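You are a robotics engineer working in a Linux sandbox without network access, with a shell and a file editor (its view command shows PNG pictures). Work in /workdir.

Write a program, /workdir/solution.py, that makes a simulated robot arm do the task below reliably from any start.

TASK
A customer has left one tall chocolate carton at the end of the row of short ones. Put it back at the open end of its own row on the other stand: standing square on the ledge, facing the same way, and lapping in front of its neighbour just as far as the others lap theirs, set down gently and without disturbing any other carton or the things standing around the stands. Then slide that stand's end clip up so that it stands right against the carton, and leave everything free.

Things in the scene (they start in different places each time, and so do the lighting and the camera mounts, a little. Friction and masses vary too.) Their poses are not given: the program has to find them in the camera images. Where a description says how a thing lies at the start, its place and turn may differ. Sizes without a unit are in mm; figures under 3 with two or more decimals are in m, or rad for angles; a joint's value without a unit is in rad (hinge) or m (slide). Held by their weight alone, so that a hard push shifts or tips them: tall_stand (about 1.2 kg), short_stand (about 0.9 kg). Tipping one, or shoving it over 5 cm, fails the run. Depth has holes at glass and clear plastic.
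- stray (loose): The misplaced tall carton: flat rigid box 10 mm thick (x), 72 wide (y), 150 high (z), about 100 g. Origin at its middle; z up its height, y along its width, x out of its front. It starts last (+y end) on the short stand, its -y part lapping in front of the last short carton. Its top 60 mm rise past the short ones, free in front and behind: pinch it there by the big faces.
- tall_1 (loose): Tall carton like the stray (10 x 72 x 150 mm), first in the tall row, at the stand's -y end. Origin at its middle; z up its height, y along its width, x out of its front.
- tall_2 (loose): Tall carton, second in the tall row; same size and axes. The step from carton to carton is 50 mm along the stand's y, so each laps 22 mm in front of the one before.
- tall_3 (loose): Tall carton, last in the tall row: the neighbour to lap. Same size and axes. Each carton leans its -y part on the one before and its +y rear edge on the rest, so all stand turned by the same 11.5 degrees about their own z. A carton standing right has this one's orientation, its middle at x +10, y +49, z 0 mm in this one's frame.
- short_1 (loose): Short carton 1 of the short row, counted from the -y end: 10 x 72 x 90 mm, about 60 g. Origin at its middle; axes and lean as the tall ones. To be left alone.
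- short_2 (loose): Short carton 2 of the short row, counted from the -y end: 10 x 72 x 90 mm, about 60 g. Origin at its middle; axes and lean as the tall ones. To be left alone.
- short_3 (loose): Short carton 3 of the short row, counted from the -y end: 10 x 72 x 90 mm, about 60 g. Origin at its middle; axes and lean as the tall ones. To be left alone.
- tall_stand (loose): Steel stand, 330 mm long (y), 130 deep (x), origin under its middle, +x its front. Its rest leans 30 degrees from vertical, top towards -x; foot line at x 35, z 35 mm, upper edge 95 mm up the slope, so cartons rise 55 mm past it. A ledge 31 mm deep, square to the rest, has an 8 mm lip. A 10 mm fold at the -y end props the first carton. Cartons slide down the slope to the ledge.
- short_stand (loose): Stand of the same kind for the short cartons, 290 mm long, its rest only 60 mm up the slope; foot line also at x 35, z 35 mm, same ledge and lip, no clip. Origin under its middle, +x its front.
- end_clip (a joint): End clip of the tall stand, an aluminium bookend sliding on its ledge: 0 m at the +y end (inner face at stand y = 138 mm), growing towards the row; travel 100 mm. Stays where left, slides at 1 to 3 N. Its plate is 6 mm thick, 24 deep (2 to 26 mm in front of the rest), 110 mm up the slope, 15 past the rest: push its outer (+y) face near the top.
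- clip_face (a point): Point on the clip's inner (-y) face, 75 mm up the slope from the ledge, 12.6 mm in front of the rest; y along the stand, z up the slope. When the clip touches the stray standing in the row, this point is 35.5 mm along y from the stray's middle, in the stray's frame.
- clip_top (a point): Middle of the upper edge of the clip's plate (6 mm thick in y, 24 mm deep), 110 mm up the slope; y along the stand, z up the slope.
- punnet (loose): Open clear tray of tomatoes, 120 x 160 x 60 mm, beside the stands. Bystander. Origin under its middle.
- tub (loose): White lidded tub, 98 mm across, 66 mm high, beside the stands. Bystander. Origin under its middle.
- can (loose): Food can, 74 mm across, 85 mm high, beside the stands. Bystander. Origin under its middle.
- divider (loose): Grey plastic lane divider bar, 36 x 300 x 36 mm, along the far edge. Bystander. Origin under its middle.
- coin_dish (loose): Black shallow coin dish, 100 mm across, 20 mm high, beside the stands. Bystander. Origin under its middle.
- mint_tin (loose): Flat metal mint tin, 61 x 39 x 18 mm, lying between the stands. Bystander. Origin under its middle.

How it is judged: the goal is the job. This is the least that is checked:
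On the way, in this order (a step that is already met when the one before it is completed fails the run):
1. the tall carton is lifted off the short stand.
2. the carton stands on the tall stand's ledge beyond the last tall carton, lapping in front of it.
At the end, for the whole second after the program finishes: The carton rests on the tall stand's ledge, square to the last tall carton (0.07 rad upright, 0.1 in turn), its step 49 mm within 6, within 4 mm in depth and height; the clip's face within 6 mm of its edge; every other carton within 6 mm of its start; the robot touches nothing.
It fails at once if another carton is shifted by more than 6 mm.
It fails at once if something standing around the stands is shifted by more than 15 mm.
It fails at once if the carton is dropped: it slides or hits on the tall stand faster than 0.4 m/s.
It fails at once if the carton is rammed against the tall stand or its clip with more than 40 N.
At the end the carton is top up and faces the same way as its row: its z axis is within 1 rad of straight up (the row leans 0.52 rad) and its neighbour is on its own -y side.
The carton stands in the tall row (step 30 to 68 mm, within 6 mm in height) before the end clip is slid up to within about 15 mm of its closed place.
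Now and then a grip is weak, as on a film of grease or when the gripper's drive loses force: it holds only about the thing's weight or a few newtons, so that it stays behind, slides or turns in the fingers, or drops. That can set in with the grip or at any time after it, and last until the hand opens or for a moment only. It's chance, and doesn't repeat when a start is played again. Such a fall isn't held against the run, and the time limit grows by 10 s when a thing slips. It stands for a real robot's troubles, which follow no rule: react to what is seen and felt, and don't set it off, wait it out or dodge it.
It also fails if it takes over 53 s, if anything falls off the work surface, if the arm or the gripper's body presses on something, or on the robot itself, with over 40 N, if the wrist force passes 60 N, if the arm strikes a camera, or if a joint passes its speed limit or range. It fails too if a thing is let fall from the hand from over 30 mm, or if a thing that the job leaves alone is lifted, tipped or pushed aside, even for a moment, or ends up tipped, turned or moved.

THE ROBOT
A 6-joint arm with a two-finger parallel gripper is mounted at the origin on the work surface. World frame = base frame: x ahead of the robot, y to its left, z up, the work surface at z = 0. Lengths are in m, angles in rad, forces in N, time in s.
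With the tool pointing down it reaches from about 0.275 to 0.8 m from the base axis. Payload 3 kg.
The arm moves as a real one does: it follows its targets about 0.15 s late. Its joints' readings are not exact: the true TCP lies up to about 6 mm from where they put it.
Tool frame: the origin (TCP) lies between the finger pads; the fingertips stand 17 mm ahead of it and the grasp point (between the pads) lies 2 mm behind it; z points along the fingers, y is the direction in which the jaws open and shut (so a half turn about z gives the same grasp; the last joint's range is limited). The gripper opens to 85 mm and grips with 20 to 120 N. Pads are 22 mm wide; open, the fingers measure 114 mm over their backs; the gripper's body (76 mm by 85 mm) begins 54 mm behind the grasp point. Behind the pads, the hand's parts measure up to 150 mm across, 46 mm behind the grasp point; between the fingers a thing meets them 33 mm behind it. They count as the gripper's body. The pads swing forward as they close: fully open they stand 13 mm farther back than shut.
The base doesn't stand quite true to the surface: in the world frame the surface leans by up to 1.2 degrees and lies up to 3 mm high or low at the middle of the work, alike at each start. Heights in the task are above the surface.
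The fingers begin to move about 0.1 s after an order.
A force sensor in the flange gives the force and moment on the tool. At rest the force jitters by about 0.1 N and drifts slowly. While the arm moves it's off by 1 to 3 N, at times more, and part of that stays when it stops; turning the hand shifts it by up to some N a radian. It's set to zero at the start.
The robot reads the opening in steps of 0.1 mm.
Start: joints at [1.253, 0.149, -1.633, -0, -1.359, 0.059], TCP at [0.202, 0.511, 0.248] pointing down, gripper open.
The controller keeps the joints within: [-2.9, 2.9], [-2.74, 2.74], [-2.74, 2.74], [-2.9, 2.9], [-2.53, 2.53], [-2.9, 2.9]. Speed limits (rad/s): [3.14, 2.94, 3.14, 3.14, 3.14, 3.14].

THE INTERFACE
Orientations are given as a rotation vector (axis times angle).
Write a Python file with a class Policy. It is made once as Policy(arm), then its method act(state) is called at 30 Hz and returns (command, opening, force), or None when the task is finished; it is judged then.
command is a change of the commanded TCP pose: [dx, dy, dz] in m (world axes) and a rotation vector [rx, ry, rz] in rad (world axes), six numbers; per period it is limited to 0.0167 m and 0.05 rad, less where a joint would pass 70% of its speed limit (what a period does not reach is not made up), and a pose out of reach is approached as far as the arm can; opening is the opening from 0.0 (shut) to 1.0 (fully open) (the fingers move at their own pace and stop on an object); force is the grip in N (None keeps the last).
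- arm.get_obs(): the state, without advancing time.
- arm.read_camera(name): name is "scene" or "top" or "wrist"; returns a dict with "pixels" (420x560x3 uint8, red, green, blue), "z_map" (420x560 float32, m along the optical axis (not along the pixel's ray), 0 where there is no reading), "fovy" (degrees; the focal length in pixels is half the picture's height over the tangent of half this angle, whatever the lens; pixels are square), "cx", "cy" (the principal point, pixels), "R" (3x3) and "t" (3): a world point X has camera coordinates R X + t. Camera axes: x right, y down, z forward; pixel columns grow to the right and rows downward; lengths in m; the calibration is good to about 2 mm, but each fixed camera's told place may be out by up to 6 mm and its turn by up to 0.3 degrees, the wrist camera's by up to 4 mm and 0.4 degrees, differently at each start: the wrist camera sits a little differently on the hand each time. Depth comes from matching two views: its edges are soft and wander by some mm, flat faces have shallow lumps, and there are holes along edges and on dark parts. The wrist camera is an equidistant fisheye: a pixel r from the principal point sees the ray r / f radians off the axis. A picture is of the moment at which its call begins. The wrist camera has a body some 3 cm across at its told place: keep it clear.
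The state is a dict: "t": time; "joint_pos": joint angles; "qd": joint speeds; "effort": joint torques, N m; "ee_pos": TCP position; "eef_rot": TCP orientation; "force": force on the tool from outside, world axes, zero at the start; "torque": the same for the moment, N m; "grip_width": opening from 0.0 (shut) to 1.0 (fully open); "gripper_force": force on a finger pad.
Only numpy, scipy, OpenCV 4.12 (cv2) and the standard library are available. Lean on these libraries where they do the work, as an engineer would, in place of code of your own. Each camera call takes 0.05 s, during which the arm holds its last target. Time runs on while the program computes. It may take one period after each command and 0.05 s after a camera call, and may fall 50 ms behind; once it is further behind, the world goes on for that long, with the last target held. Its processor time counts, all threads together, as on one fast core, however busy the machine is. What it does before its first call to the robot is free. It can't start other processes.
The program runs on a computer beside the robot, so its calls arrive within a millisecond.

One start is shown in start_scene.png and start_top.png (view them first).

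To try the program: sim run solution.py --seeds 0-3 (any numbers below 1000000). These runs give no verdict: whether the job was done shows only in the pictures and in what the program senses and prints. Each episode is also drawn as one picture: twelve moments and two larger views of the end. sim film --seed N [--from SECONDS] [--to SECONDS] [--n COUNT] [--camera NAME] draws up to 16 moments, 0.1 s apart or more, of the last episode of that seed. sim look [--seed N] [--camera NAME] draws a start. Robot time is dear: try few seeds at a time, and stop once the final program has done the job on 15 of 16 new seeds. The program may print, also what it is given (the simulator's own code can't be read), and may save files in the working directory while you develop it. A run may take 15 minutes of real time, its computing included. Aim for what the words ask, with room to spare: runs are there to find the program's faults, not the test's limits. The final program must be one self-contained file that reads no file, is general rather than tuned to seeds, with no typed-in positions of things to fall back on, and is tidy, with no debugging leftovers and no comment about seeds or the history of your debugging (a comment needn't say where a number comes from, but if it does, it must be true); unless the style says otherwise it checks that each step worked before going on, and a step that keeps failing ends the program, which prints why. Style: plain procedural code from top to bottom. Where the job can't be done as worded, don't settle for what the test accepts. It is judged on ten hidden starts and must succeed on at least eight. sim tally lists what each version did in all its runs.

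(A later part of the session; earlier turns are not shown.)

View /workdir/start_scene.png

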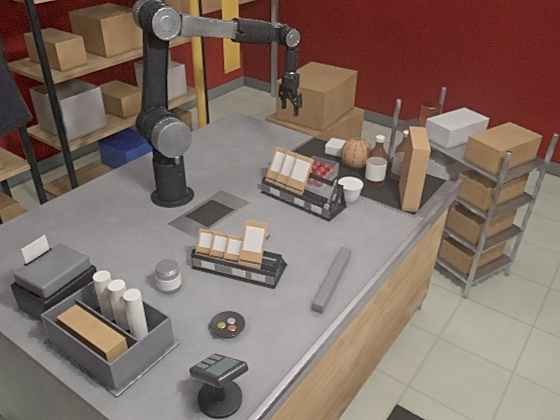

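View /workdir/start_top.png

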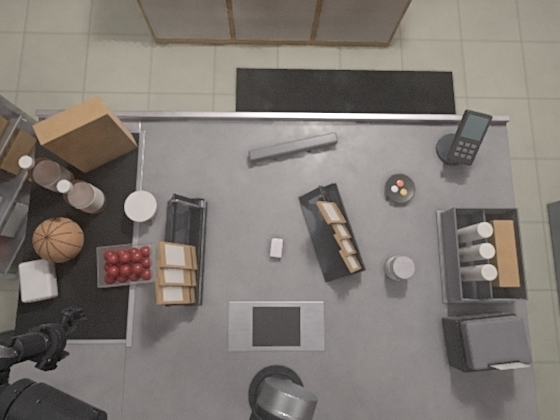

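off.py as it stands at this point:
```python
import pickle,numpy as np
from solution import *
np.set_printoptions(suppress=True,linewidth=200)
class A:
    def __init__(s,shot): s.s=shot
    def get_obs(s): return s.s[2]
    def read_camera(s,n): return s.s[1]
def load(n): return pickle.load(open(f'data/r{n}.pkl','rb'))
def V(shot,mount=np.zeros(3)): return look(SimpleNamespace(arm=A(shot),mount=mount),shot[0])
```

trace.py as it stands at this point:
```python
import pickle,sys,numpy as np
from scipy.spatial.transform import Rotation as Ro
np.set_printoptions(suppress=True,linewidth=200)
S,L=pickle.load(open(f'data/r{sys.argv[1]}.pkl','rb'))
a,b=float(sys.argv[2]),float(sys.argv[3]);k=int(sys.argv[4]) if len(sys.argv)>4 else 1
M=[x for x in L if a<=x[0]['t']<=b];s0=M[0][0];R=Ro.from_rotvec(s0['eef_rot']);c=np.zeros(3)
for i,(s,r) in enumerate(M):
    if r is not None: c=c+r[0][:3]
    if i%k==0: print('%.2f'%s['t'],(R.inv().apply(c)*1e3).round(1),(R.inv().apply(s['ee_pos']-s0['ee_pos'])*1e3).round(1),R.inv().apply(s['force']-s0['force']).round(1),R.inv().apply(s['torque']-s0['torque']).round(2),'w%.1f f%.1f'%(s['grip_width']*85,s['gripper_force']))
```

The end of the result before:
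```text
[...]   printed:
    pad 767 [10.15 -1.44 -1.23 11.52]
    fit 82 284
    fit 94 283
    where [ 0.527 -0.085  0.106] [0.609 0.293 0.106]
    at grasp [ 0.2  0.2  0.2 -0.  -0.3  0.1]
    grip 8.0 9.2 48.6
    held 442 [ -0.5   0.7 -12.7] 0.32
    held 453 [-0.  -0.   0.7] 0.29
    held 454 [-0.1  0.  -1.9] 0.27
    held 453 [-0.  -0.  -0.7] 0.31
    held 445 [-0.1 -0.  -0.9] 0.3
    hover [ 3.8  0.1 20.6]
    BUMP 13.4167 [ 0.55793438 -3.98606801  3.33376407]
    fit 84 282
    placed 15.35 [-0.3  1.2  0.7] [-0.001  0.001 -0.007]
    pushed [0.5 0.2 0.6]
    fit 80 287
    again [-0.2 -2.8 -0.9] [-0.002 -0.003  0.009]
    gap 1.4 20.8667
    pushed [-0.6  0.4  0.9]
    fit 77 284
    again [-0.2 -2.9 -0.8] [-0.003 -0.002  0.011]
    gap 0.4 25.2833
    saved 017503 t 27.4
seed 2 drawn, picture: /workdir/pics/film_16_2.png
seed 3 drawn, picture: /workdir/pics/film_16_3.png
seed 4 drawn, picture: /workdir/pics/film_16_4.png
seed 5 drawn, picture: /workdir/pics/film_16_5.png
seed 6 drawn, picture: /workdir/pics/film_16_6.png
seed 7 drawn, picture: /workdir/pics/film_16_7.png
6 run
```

```bash
cd /workdir; cat > t6.py <<'E'
from off import *
import sys
def ortho(v,shot,c,h):
    x,y=np.meshgrid(np.arange(-.2,.2,.0005),np.arange(-.2,.2,.0005),indexing='ij')
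    P=np.dstack([c[0]-x,c[1]-y,h(c[0]-x,c[1]-y)]);uv=project(v,P).astype(np.float32)
    return cv2.remap(shot[1]['pixels'][...,1],uv[...,0],uv[...,1],cv2.INTER_LINEAR)
out=[]
for n in('000636','021897','017503'):
    S,L=load(n);m=measure_mount(V(S[1]));v=V(S[0]);rows=find_rows(v,find_table(v))
    nb=fit_carton(V(S[2],m),rows['tall'])
    idx=[2,len(S)-4,len(S)-3]
    Q=within(V(S[2],m).points,(0,-1,-.03),(1,1,.03));T=find_table(SimpleNamespace(points=Q))
    h=lambda x,y:T[2,3]-(T[0,2]*x+T[1,2]*y)
    o=[ortho(V(S[i],m),S[i],nb[:3,3]+[.08,0,0],h) for i in idx]
    o=[np.clip(128+3*(a.astype(float)-cv2.GaussianBlur(a,(0,0),6)),0,255).astype(np.uint8) for a in o]
    out.append(np.dstack([o[2],o[2],o[1]]))
    for i in idx+[len(S)-2]: print(S[i][2]['t'],S[i][2]['joint_pos'].round(3),S[i][2]['effort'].round(1))
cv2.imwrite('m.png',np.hstack(out))
E
python3 t6.py; python3 trace.py 000636 16 20.5 3
```

View /workdir/m.png

```text
pad 897 [ 7.19  0.11  0.61 12.91]
fit 79 280
3.0667 [ 0.402 -0.015 -1.806  0.    -1.351  0.359] [-11.5   2.1  31.7  -1.9   2.3   0.8]
15.95 [ 0.367  0.108 -1.693 -0.002 -1.345  0.407] [-12.  -48.1   9.2   2.8   2.2  -0.8]
21.3 [ 0.382  0.029 -1.77   0.002 -1.341  0.429] [ 11.6 -31.4   9.   -4.3   2.3   0.8]
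25.8167 [ 0.382  0.029 -1.77   0.002 -1.341  0.429] [ 11.6 -31.3   9.   -4.3   2.3   0.8]
pad 1101 [10.87  0.8  -0.12 16.32]
fit 80 284
2.9 [ 0.501 -0.001 -1.798  0.    -1.344  0.445] [-11.5   1.7  31.5  -2.1   2.3   0.8]
16.3833 [ 0.451  0.136 -1.66  -0.002 -1.35   0.484] [-12.1 -49.4   9.1   2.8   2.2  -0.8]
21.7 [ 0.47   0.06  -1.735  0.001 -1.345  0.51 ] [ 11.5 -33.    9.   -4.3   2.3   0.8]
26.1167 [ 0.47   0.06  -1.735  0.002 -1.345  0.51 ] [ 11.6 -33.2   9.1  -4.3   2.3   0.8]
pad 767 [10.15 -1.44 -1.23 11.52]
fit 82 284
4.0333 [-0.166  0.063 -1.73   0.    -1.348 -0.254] [-11.4   0.7  31.7  -0.5   2.3  -0.8]
15.35 [-0.141  0.203 -1.59  -0.001 -1.349 -0.167] [-11.9 -47.2  31.9   2.8  -2.2  -0.8]
20.8667 [-0.154  0.128 -1.669 -0.002 -1.343 -0.176] [-11.9 -36.2   9.1   2.7   2.3  -0.8]
25.2833 [-0.153  0.128 -1.669 -0.004 -1.343 -0.177] [-11.8 -36.3   9.1   3.    2.3  -0.8]
16.03 [ 2.3 -0.6  0.8] [0. 0. 0.] [0. 0. 0.] [0. 0. 0.] w85.0 f0.0
16.13 [16.6 -4.3  5.8] [ 0.2  0.6 -0.2] [ 0.2 -0.1  1. ] [ 0.02 -0.02  0.01] w81.5 f0.0
16.23 [ 39.1 -10.2  13.7] [ 6.  -0.6  0.3] [-0.   1.7  0.6] [-0.01 -0.13 -0.01] w68.3 f0.0
16.33 [ 66.1 -17.2  23.1] [23.3 -5.3  3.5] [-0.1  0.  -0.1] [ 0.   -0.05 -0.  ] w53.8 f0.0
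16.43 [ 93.7 -24.4  32.8] [ 46.7 -11.5  10.9] [-0.6 -0.1  0.6] [-0.   -0.02  0.01] w38.5 f0.0
16.53 [118.1 -30.8  41.3] [ 73.7 -18.5  20.3] [-0.1  0.6  0.8] [ 0.01  0.03 -0.  ] w22.8 f0.0
16.63 [135.6 -35.3  47.4] [100.4 -25.3  30.1] [0.1 0.  0.6] [ 0.03  0.08 -0.  ] w7.1 f0.0
16.73 [142.2 -37.1  49.8] [123.  -31.   39.1] [0.5 1.  0.9] [ 0.03  0.13 -0.  ] w0.0 f0.0
16.83 [142.3 -37.1  55.7] [137.5 -34.5  46. ] [1.6 0.1 0.8] [0.03 0.16 0.01] w0.0 f0.0
16.93 [142.3 -37.1  69.5] [142.3 -35.6  50.7] [0.7 0.7 0. ] [0.02 0.14 0.  ] w0.0 f0.0
17.03 [142.3 -37.1  85.2] [142.5 -35.8  55.6] [0.5 1.1 1.2] [0.02 0.04 0.  ] w0.0 f0.0
17.13 [142.3 -37.2  97. ] [145.  -36.7  67.3] [0.4 0.5 1.2] [0.03 0.09 0.01] w0.0 f0.0
17.23 [142.4 -37.2  99.8] [143.9 -36.5  84.4] [ 1.  -0.6  1.9] [ 0.01  0.08 -0.01] w0.0 f0.0
17.33 [142.3 -37.2  99.8] [142.8 -36.1  95.9] [-0.  -0.5  1.2] [-0.    0.09 -0.  ] w0.0 f0.0
17.43 [141.2 -37.2  99.8] [142.9 -36.1  98.5] [0.5 0.7 1.7] [ 0.02  0.09 -0.01] w0.0 f0.0
17.53 [139.  -37.2  99.7] [143.  -36.2  98.9] [1.1 0.  1.4] [ 0.02  0.09 -0.01] w0.0 f0.0
17.63 [135.9 -37.3  99.7] [141.3 -35.5 101.6] [0.6 0.6 0.4] [ 0.01  0.09 -0.01] w0.0 f0.0
17.73 [131.9 -37.3  99.6] [138.3 -34.5 104. ] [0.5 0.2 1.5] [ 0.02  0.09 -0.01] w0.0 f0.0
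17.83 [127.2 -37.4  99.5] [135.5 -33.5 102.6] [1.1 0.2 1.1] [ 0.02  0.09 -0.01] w0.0 f0.0
17.93 [122.1 -37.4  99.5] [132.3 -32.6 100.4] [0.3 0.5 1.3] [ 0.03  0.09 -0.  ] w0.0 f0.0
18.03 [116.6 -37.5  99.4] [128.1 -32.4  99.3] [2.7 2.1 1.6] [-0.13  0.43 -0.05] w0.0 f0.8
18.13 [110.9 -37.6  99.3] [122.5 -33.3  98.9] [2.8 1.  2.1] [-0.2   0.43 -0.06] w0.0 f0.8
18.23 [105.2 -37.7  99.2] [116.6 -34.4  98.6] [3.  1.2 1.8] [-0.2   0.43 -0.06] w0.0 f0.8
18.33 [ 99.7 -37.7  99.1] [110.7 -35.3  98.3] [2.9 1.5 2.5] [-0.23  0.43 -0.07] w0.0 f0.8
18.43 [ 94.4 -37.8  99. ] [104.7 -36.3  98.2] [2.5 1.1 1.6] [-0.17  0.43 -0.05] w0.0 f0.8
18.53 [ 89.6 -37.9  98.9] [ 99.2 -36.5  98.1] [2.5 1.5 3.3] [-0.2   0.43 -0.06] w0.0 f0.8
18.63 [ 85.4 -37.9  98.9] [ 94.1 -36.5  97.9] [2.5 1.6 2.8] [-0.19  0.42 -0.06] w0.0 f0.8
18.73 [ 81.9 -38.   98.8] [ 89.4 -36.6  97.8] [2.5 1.  2.2] [-0.25  0.41 -0.07] w0.0 f0.8
18.83 [ 79.4 -38.   98.8] [ 85.4 -36.9  97.7] [2.6 1.3 1.2] [-0.25  0.37 -0.07] w0.0 f0.7
18.93 [ 77.9 -38.   98.8] [ 82.2 -36.8  97.6] [2.4 1.8 1.2] [-0.26  0.35 -0.07] w0.0 f0.7
19.03 [ 77.6 -38.   98.8] [ 80.  -36.8  97.6] [1.6 1.5 1.6] [-0.23  0.34 -0.07] w0.0 f0.7
19.13 [ 77.6 -38.   98.8] [ 79.  -36.8  97.6] [1.7 1.2 1.8] [-0.21  0.33 -0.05] w0.0 f0.6
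19.23 [ 77.6 -38.   98.8] [ 78.7 -36.8  97.6] [2.  1.2 1.4] [-0.21  0.31 -0.05] w0.0 f0.6
19.33 [ 77.6 -38.   98.8] [ 78.7 -36.8  97.6] [1.8 1.  1.2] [-0.18  0.28 -0.05] w0.0 f0.5
19.43 [ 78.  -38.   98.8] [ 78.7 -36.8  97.6] [1.7 1.  1. ] [-0.18  0.27 -0.06] w0.0 f0.5
19.53 [ 81.8 -38.   98.8] [ 78.7 -36.8  97.6] [2.  0.8 1.4] [-0.17  0.27 -0.05] w0.0 f0.5
19.63 [ 87.  -37.9  98.9] [ 78.8 -36.8  97.6] [1.2 1.1 1.8] [-0.15  0.21 -0.04] w0.0 f0.4
19.73 [ 89.6 -37.9  98.9] [ 82.8 -38.5  96.3] [0.3 1.  1. ] [ 0.02  0.06 -0.02] w0.0 f0.0
19.83 [ 89.6 -37.9  91.7] [ 87.6 -40.4  96. ] [0.5 0.5 1.2] [ 0.03  0.11 -0.01] w0.0 f0.0
19.93 [ 89.6 -37.8  74.3] [ 88.7 -40.7  95.6] [0.9 0.3 2.5] [ 0.03  0.09 -0.01] w0.0 f0.0
20.03 [ 89.5 -37.8  53.6] [ 88.1 -39.1  89.6] [-0.3  0.4  2.1] [0.01 0.1  0.  ] w0.0 f0.0
20.13 [ 89.5 -37.7  36.2] [ 88.3 -38.   73.5] [0.7 0.4 2.1] [ 0.02  0.09 -0.01] w0.0 f0.0
20.23 [ 89.5 -37.7  29. ] [ 89.3 -38.   52.8] [ 1.9 -1.1  0.8] [ 0.01  0.08 -0.01] w0.0 f0.0
20.33 [ 82.8 -35.6  27.3] [ 90.  -38.1  37. ] [1.  1.  0.1] [ 0.02  0.09 -0.01] w0.0 f0.0
20.43 [ 65.6 -30.2  23.2] [ 89.4 -37.7  29. ] [ 2.2 -0.5  0.2] [0.07 0.18 0.  ] w8.4 f0.0
```

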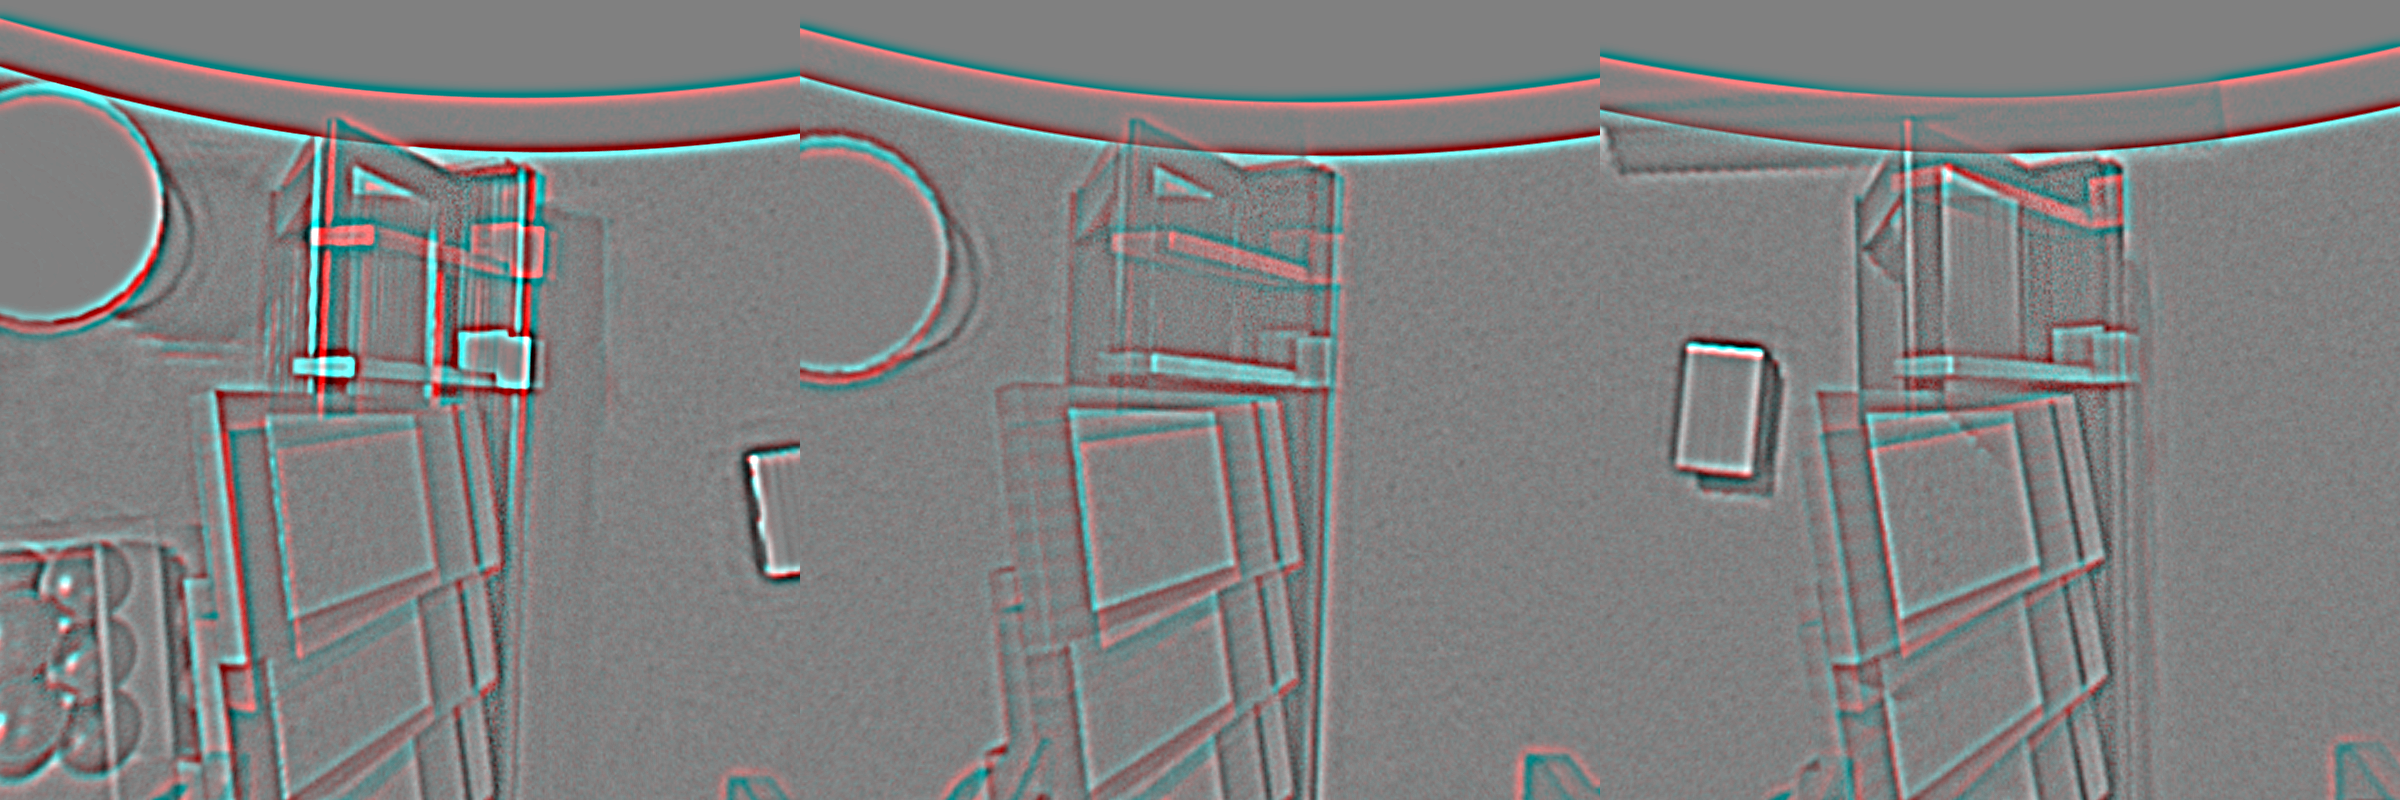

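```bash
cd /workdir; python3 trace.py 017503 16.8 19.6 3; echo; python3 trace.py 011817 17.4 19.9 3;echo; python3 trace.py 034541 17.5 20.3 3; sim film --seed 7 --from 17 --to 19.4 --n 6 --camera wrist;  sim film --seed 2 --from 17.5 --to 19.6 --n 6 --camera top; python3 -c "
import cv2,glob,os
for f in sorted(glob.glob('pics/*'),key=os.path.getmtime)[-2:]: print(f,cv2.imread(f).shape)"
```

```text
16.80 [-0.1  0.   0. ] [0. 0. 0.] [0. 0. 0.] [0. 0. 0.] w0.0 f0.0
16.90 [-1.3  0.   0.2] [ 0.5 -0.3  2.2] [-0.4 -0.4 -0.5] [ 0.01 -0.   -0.01] w0.0 f0.0
17.00 [-3.7  0.   0.5] [ 0.6 -0.4  3.1] [-0.4  0.6 -1.1] [-0.01 -0.01 -0.01] w0.0 f0.0
17.10 [-7.3  0.   1. ] [-1.1 -0.5  7. ] [ 0.1 -0.5 -0.1] [ 0.02  0.   -0.01] w0.0 f0.0
17.20 [-11.8   0.    1.7] [-4.2 -0.7  9.3] [ 0.3 -0.7 -0.6] [ 0.02  0.01 -0.01] w0.0 f0.0
17.30 [-17.    0.    2.4] [-7.9 -1.   7.8] [-0.3 -0.6 -1.4] [ 0.02 -0.02 -0.01] w0.0 f0.0
17.40 [-22.9   0.    3.2] [-12.2  -1.2   6.2] [1.3 0.2 0.5] [-0.04  0.36 -0.02] w0.0 f0.8
17.50 [-29.3   0.    4.1] [-17.5  -1.3   6. ] [ 1.8 -0.1  1.5] [0.05 0.37 0.01] w0.0 f0.8
17.60 [-35.9   0.    5.1] [-23.6  -1.4   6.4] [1.3 0.2 0.6] [-0.11  0.35 -0.02] w0.0 f0.8
17.70 [-42.6   0.    6. ] [-30.   -1.8   7.1] [1.6 0.7 1.2] [-0.13  0.35 -0.01] w0.0 f0.8
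17.80 [-49.2   0.    6.9] [-36.6  -2.2   7.9] [1.5 0.1 0.9] [-0.12  0.34 -0.01] w0.0 f0.9
17.90 [-55.7   0.    7.9] [-43.2  -2.6   8.8] [ 1.9 -0.7  0.3] [-0.08  0.35 -0.03] w0.0 f0.8
18.00 [-61.7   0.    8.7] [-49.8  -2.6   9.7] [ 2.2 -1.8 -0.9] [0.28 0.35 0.  ] w-0.0 f0.9
18.10 [-67.2   0.    9.5] [-56.2  -1.8  10.5] [ 2.  -1.5  0.6] [0.23 0.33 0.01] w-0.0 f0.8
18.20 [-72.    0.   10.2] [-62.2  -0.9  11.3] [ 1.5 -0.8  0. ] [0.21 0.33 0.01] w-0.0 f0.8
18.30 [-75.9   0.   10.7] [-67.5  -0.4  12.1] [ 1.3 -1.2 -0. ] [0.23 0.32 0.01] w-0.0 f0.8
18.40 [-78.7   0.   11.1] [-72.1  -0.2  12.7] [ 1.  -1.2 -0.3] [0.23 0.29 0.01] w-0.0 f0.8
18.50 [-80.3   0.   11.3] [-75.7  -0.1  13.2] [ 1.3 -1.7 -0. ] [ 0.26  0.27 -0.  ] w-0.0 f0.7
18.60 [-80.7   0.   11.4] [-78.2  -0.   13.5] [ 0.9 -0.7  0.2] [0.22 0.24 0.01] w-0.0 f0.7
18.70 [-80.7   0.   11.4] [-79.4   0.   13.7] [ 0.3 -1.5 -0.3] [0.23 0.22 0.  ] w-0.0 f0.6
18.80 [-80.7   0.   11.4] [-79.6   0.4  13.7] [ 1.5 -1.8 -0.9] [0.22 0.22 0.01] w-0.0 f0.6
18.90 [-80.7   0.   11.4] [-79.6   0.5  13.7] [ 1.1 -1.5 -0.8] [0.2 0.2 0. ] w-0.0 f0.6
19.00 [-80.3   0.   11.3] [-79.7   0.5  13.8] [ 0.8 -1.  -1. ] [0.19 0.19 0.01] w-0.0 f0.6
19.10 [-76.5   0.   10.8] [-79.7   0.5  13.8] [ 1.4 -0.2 -1.4] [ 0.15  0.18 -0.  ] w-0.0 f0.6
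19.20 [-71.4   0.   10.1] [-79.6   0.5  13.7] [ 0.3 -0.7  0.5] [0.04 0.01 0.  ] w0.0 f0.1
19.30 [-68.8   0.    9.7] [-74.9   0.8  11.3] [-0.1 -0.3 -0.4] [ 0.02 -0.03 -0.  ] w0.0 f0.0
19.40 [-69.9  -0.    2.5] [-69.9   1.2  10.4] [-0.6  0.3 -0.3] [ 0.   -0.01 -0.01] w0.0 f0.0
19.50 [-72.7  -0.2 -14.6] [-68.7   1.3  10. ] [-0.5 -0.2  1.8] [ 0.01 -0.   -0.01] w0.0 f0.0
19.60 [-76.   -0.4 -35.1] [-70.8   1.2   4.2] [-0.6 -0.9  1.6] [ 0.02 -0.03 -0.02] w0.0 f0.0

17.42 [ 0.8 -0.   4.6] [0. 0. 0.] [0. 0. 0.] [0. 0. 0.] w0.0 f0.0
17.52 [ 2.3 -0.1 13.7] [ 3.3 -2.2 14.5] [ 0.8 -1.3  1.2] [ 0.01  0.02 -0.  ] w0.0 f0.0
17.62 [ 2.1 -0.1 14.4] [ 4.5 -3.3 30.7] [ 0.9 -0.4  1.4] [-0.01  0.02  0.01] w0.0 f0.0
17.72 [ 0.7 -0.1 14.6] [ 5.1 -4.  39.1] [-0.  -1.7  1.1] [ 0.04  0.03 -0.  ] w0.0 f0.0
17.82 [-1.8 -0.1 15. ] [ 5.1 -4.3 41.2] [ 0.2 -0.5 -0.2] [ 0.04  0.02 -0.01] w0.0 f0.0
17.92 [-5.1 -0.1 15.4] [ 3.6 -4.4 45.2] [ 1.1 -0.7  0.5] [ 0.02  0.06 -0.  ] w0.0 f0.0
18.02 [-9.1 -0.  16. ] [ 0.6 -4.2 47. ] [ 1.  -0.3  0.8] [0.01 0.07 0.01] w0.0 f0.0
18.12 [-13.6  -0.   16.6] [-2.8 -4.2 45.2] [ 1.5 -0.5  0.9] [0.01 0.06 0.01] w0.0 f0.0
18.22 [-18.4   0.   17.3] [-6.5 -4.3 43.7] [2.2 1.3 2.2] [-0.09  0.37 -0.  ] w0.0 f0.8
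18.32 [-23.4   0.1  17.9] [-11.3  -4.5  43.5] [2.9 1.  2. ] [-0.04  0.4   0.02] w0.0 f0.8
18.42 [-28.4   0.1  18.6] [-16.3  -4.5  43.9] [ 2.2 -0.1  1.6] [0.03 0.39 0.01] w0.0 f0.8
18.52 [-33.1   0.2  19.3] [-21.2  -4.5  44.3] [ 2.6 -0.2  1.6] [0.08 0.4  0.02] w0.0 f0.8
18.62 [-37.5   0.2  19.9] [-26.1  -4.4  44.9] [ 1.8 -1.1  2.4] [0.12 0.38 0.01] w0.0 f0.8
18.72 [-41.2   0.2  20.4] [-30.7  -4.3  45.4] [ 2.  -0.7  1.9] [0.14 0.35 0.01] w0.0 f0.8
18.82 [-44.3   0.2  20.8] [-34.9  -4.3  45.9] [ 2.3 -1.7  1.7] [0.18 0.37 0.02] w0.0 f0.8
18.92 [-46.4   0.3  21.1] [-38.5  -4.2  46.3] [ 3.1 -1.   1.3] [0.19 0.38 0.03] w0.0 f0.7
19.02 [-47.5   0.3  21.3] [-41.2  -4.1  46.7] [ 2.5 -0.6  1.5] [0.2  0.32 0.03] w0.0 f0.7
19.12 [-47.5   0.3  21.3] [-43.   -4.1  46.9] [ 2.5 -1.8  0.6] [0.25 0.31 0.02] w0.0 f0.6
19.22 [-47.5   0.3  21.3] [-43.8  -4.2  47.1] [ 2.2 -0.8  0.9] [-0.03  0.28 -0.  ] w0.0 f0.6
19.32 [-47.5   0.3  21.3] [-43.9  -4.2  47.1] [ 2.  -0.6  0.7] [0.   0.23 0.01] w0.0 f0.5
19.42 [-47.7  -0.7  21.4] [-43.9  -4.2  47.1] [ 1.8 -0.4  0.1] [0.01 0.22 0.  ] w0.0 f0.5
19.52 [-48.1  -2.7  21.5] [-43.9  -4.2  47.2] [ 2.  -0.5 -1.3] [0.   0.22 0.01] w0.0 f0.6
19.62 [-48.1  -2.7  21.5] [-44.2  -5.6  47.7] [ 2.5  0.5 -0.3] [-0.22  0.28 -0.01] w-0.0 f0.6
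19.72 [-48.1  -2.7  21.5] [-44.6  -6.9  47.7] [ 1.5  1.2 -0.2] [-0.23  0.26 -0.01] w-0.0 f0.6
19.87 [-43.2  -2.7  20.8] [-44.7  -7.3  47.6] [1.8 1.6 0.1] [-0.24  0.24 -0.01] w-0.0 f0.6

17.52 [0.9 0.1 5.3] [0. 0. 0.] [0. 0. 0.] [0. 0. 0.] w0.0 f0.0
17.62 [ 3.3  0.3 20.1] [3.6 0.3 5.3] [-0.7 -1.2 -1.3] [ 0.01  0.   -0.01] w0.0 f0.0
17.72 [ 4.8  0.5 29.2] [ 6.8  0.2 20.3] [ 1.  -1.4 -1. ] [ 0.01  0.01 -0.02] w0.0 f0.0
17.82 [ 4.7  0.5 30. ] [ 7.9 -0.7 36. ] [ 0.3 -0.5  1.1] [0.01 0.01 0.  ] w0.0 f0.0
17.92 [ 3.4  0.5 30.1] [ 8.6 -1.  43.8] [ 0.3 -0.5 -0. ] [ 0.    0.01 -0.  ] w0.0 f0.0
18.02 [ 1.3  0.5 30.4] [ 8.6 -1.  45.2] [-0.7 -0.6 -0.7] [-0.01  0.01  0.  ] w0.0 f0.0
18.12 [-1.6  0.5 30.8] [ 7.6 -1.4 47.5] [ 0.7  0.8 -1.5] [-0.01  0.02  0.02] w0.0 f0.0
18.22 [-5.2  0.5 31.3] [ 5.3 -2.4 49.9] [-0.4  0.2 -1.1] [-0.01  0.02  0.02] w0.0 f0.0
18.32 [-9.3  0.5 31.9] [ 2.7 -3.2 49.1] [ 0.  -0.  -0.4] [-0.    0.01  0.01] w0.0 f0.0
18.42 [-13.8   0.6  32.6] [-0.4 -4.2 47.7] [-0.4 -0.6 -0.3] [-0.01  0.01 -0.01] w0.0 f0.0
18.52 [-18.6   0.6  33.2] [-4.2 -4.2 47.4] [ 2.2 -1.8  0.1] [ 0.17  0.37 -0.  ] w0.0 f0.8
18.62 [-23.6   0.6  33.9] [-9.4 -3.5 47.8] [ 2.2 -2.3 -0.2] [0.3  0.33 0.02] w0.0 f0.8
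18.72 [-28.6   0.6  34.6] [-14.7  -2.6  48.3] [ 1.9 -1.3  0.2] [0.32 0.31 0.03] w0.0 f0.8
18.82 [-33.6   0.6  35.3] [-20.2  -1.4  48.9] [ 1.4 -1.9 -0.3] [0.31 0.31 0.01] w-0.0 f0.8
18.92 [-38.3   0.7  36. ] [-25.4  -1.1  49.6] [ 1.6 -1.7 -0.9] [0.3  0.32 0.02] w-0.0 f0.8
19.02 [-42.7   0.7  36.6] [-30.3  -0.9  50.3] [ 1.4 -1.9  0.1] [0.3  0.31 0.01] w-0.0 f0.8
19.12 [-46.6   0.7  37.2] [-35.   -0.8  51. ] [ 1.3 -2.2  0.3] [0.3  0.33 0.01] w-0.0 f0.8
19.22 [-50.    0.7  37.7] [-39.3  -0.7  51.6] [ 2.  -1.4  0.2] [0.26 0.32 0.  ] w-0.0 f0.8
19.32 [-52.7   0.7  38. ] [-43.   -0.6  52.1] [ 2.3 -1.7  0.3] [ 0.23  0.32 -0.01] w-0.0 f0.7
19.42 [-54.5   0.7  38.3] [-46.2  -0.6  52.5] [ 1.7 -1.2  0.9] [0.18 0.3  0.  ] w0.0 f0.7
19.52 [-55.4   0.7  38.4] [-48.6  -0.6  52.8] [ 1.4 -0.8  0.5] [0.14 0.3  0.01] w0.0 f0.7
19.62 [-55.4   0.7  38.4] [-50.2  -0.5  53. ] [ 1.2 -1.1  0.6] [0.11 0.28 0.  ] w0.0 f0.6
19.72 [-55.4   0.7  38.4] [-50.8  -0.5  53.1] [ 0.5 -1.3  0.5] [ 0.09  0.27 -0.01] w0.0 f0.6
19.82 [-55.4   0.7  38.4] [-50.8  -0.6  53.1] [ 0.7 -1.   0.4] [0.07 0.27 0.  ] w0.0 f0.6
19.92 [-55.5   0.7  38.5] [-50.8  -0.6  53.1] [ 0.7 -0.8  0.2] [0.07 0.26 0.  ] w0.0 f0.6
20.02 [-55.6   0.7  38.7] [-50.8  -0.6  53.1] [ 0.7 -0.9  0.3] [0.08 0.25 0.  ] w0.0 f0.6
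20.12 [-55.6   0.7  38.7] [-50.9  -0.6  53.1] [ 0.7 -1.1  0.3] [0.07 0.25 0.01] w0.0 f0.6
20.22 [-55.6   0.7  38.7] [-50.8  -0.5  53.1] [ 0.7 -1.1  0.4] [0.08 0.25 0.01] w0.0 f0.6
picture: /workdir/pics/part_0_7.png
picture: /workdir/pics/part_1_2.png
pics/part_0_7.png (600, 1200, 3)
pics/part_1_2.png (600, 1200, 3)
```

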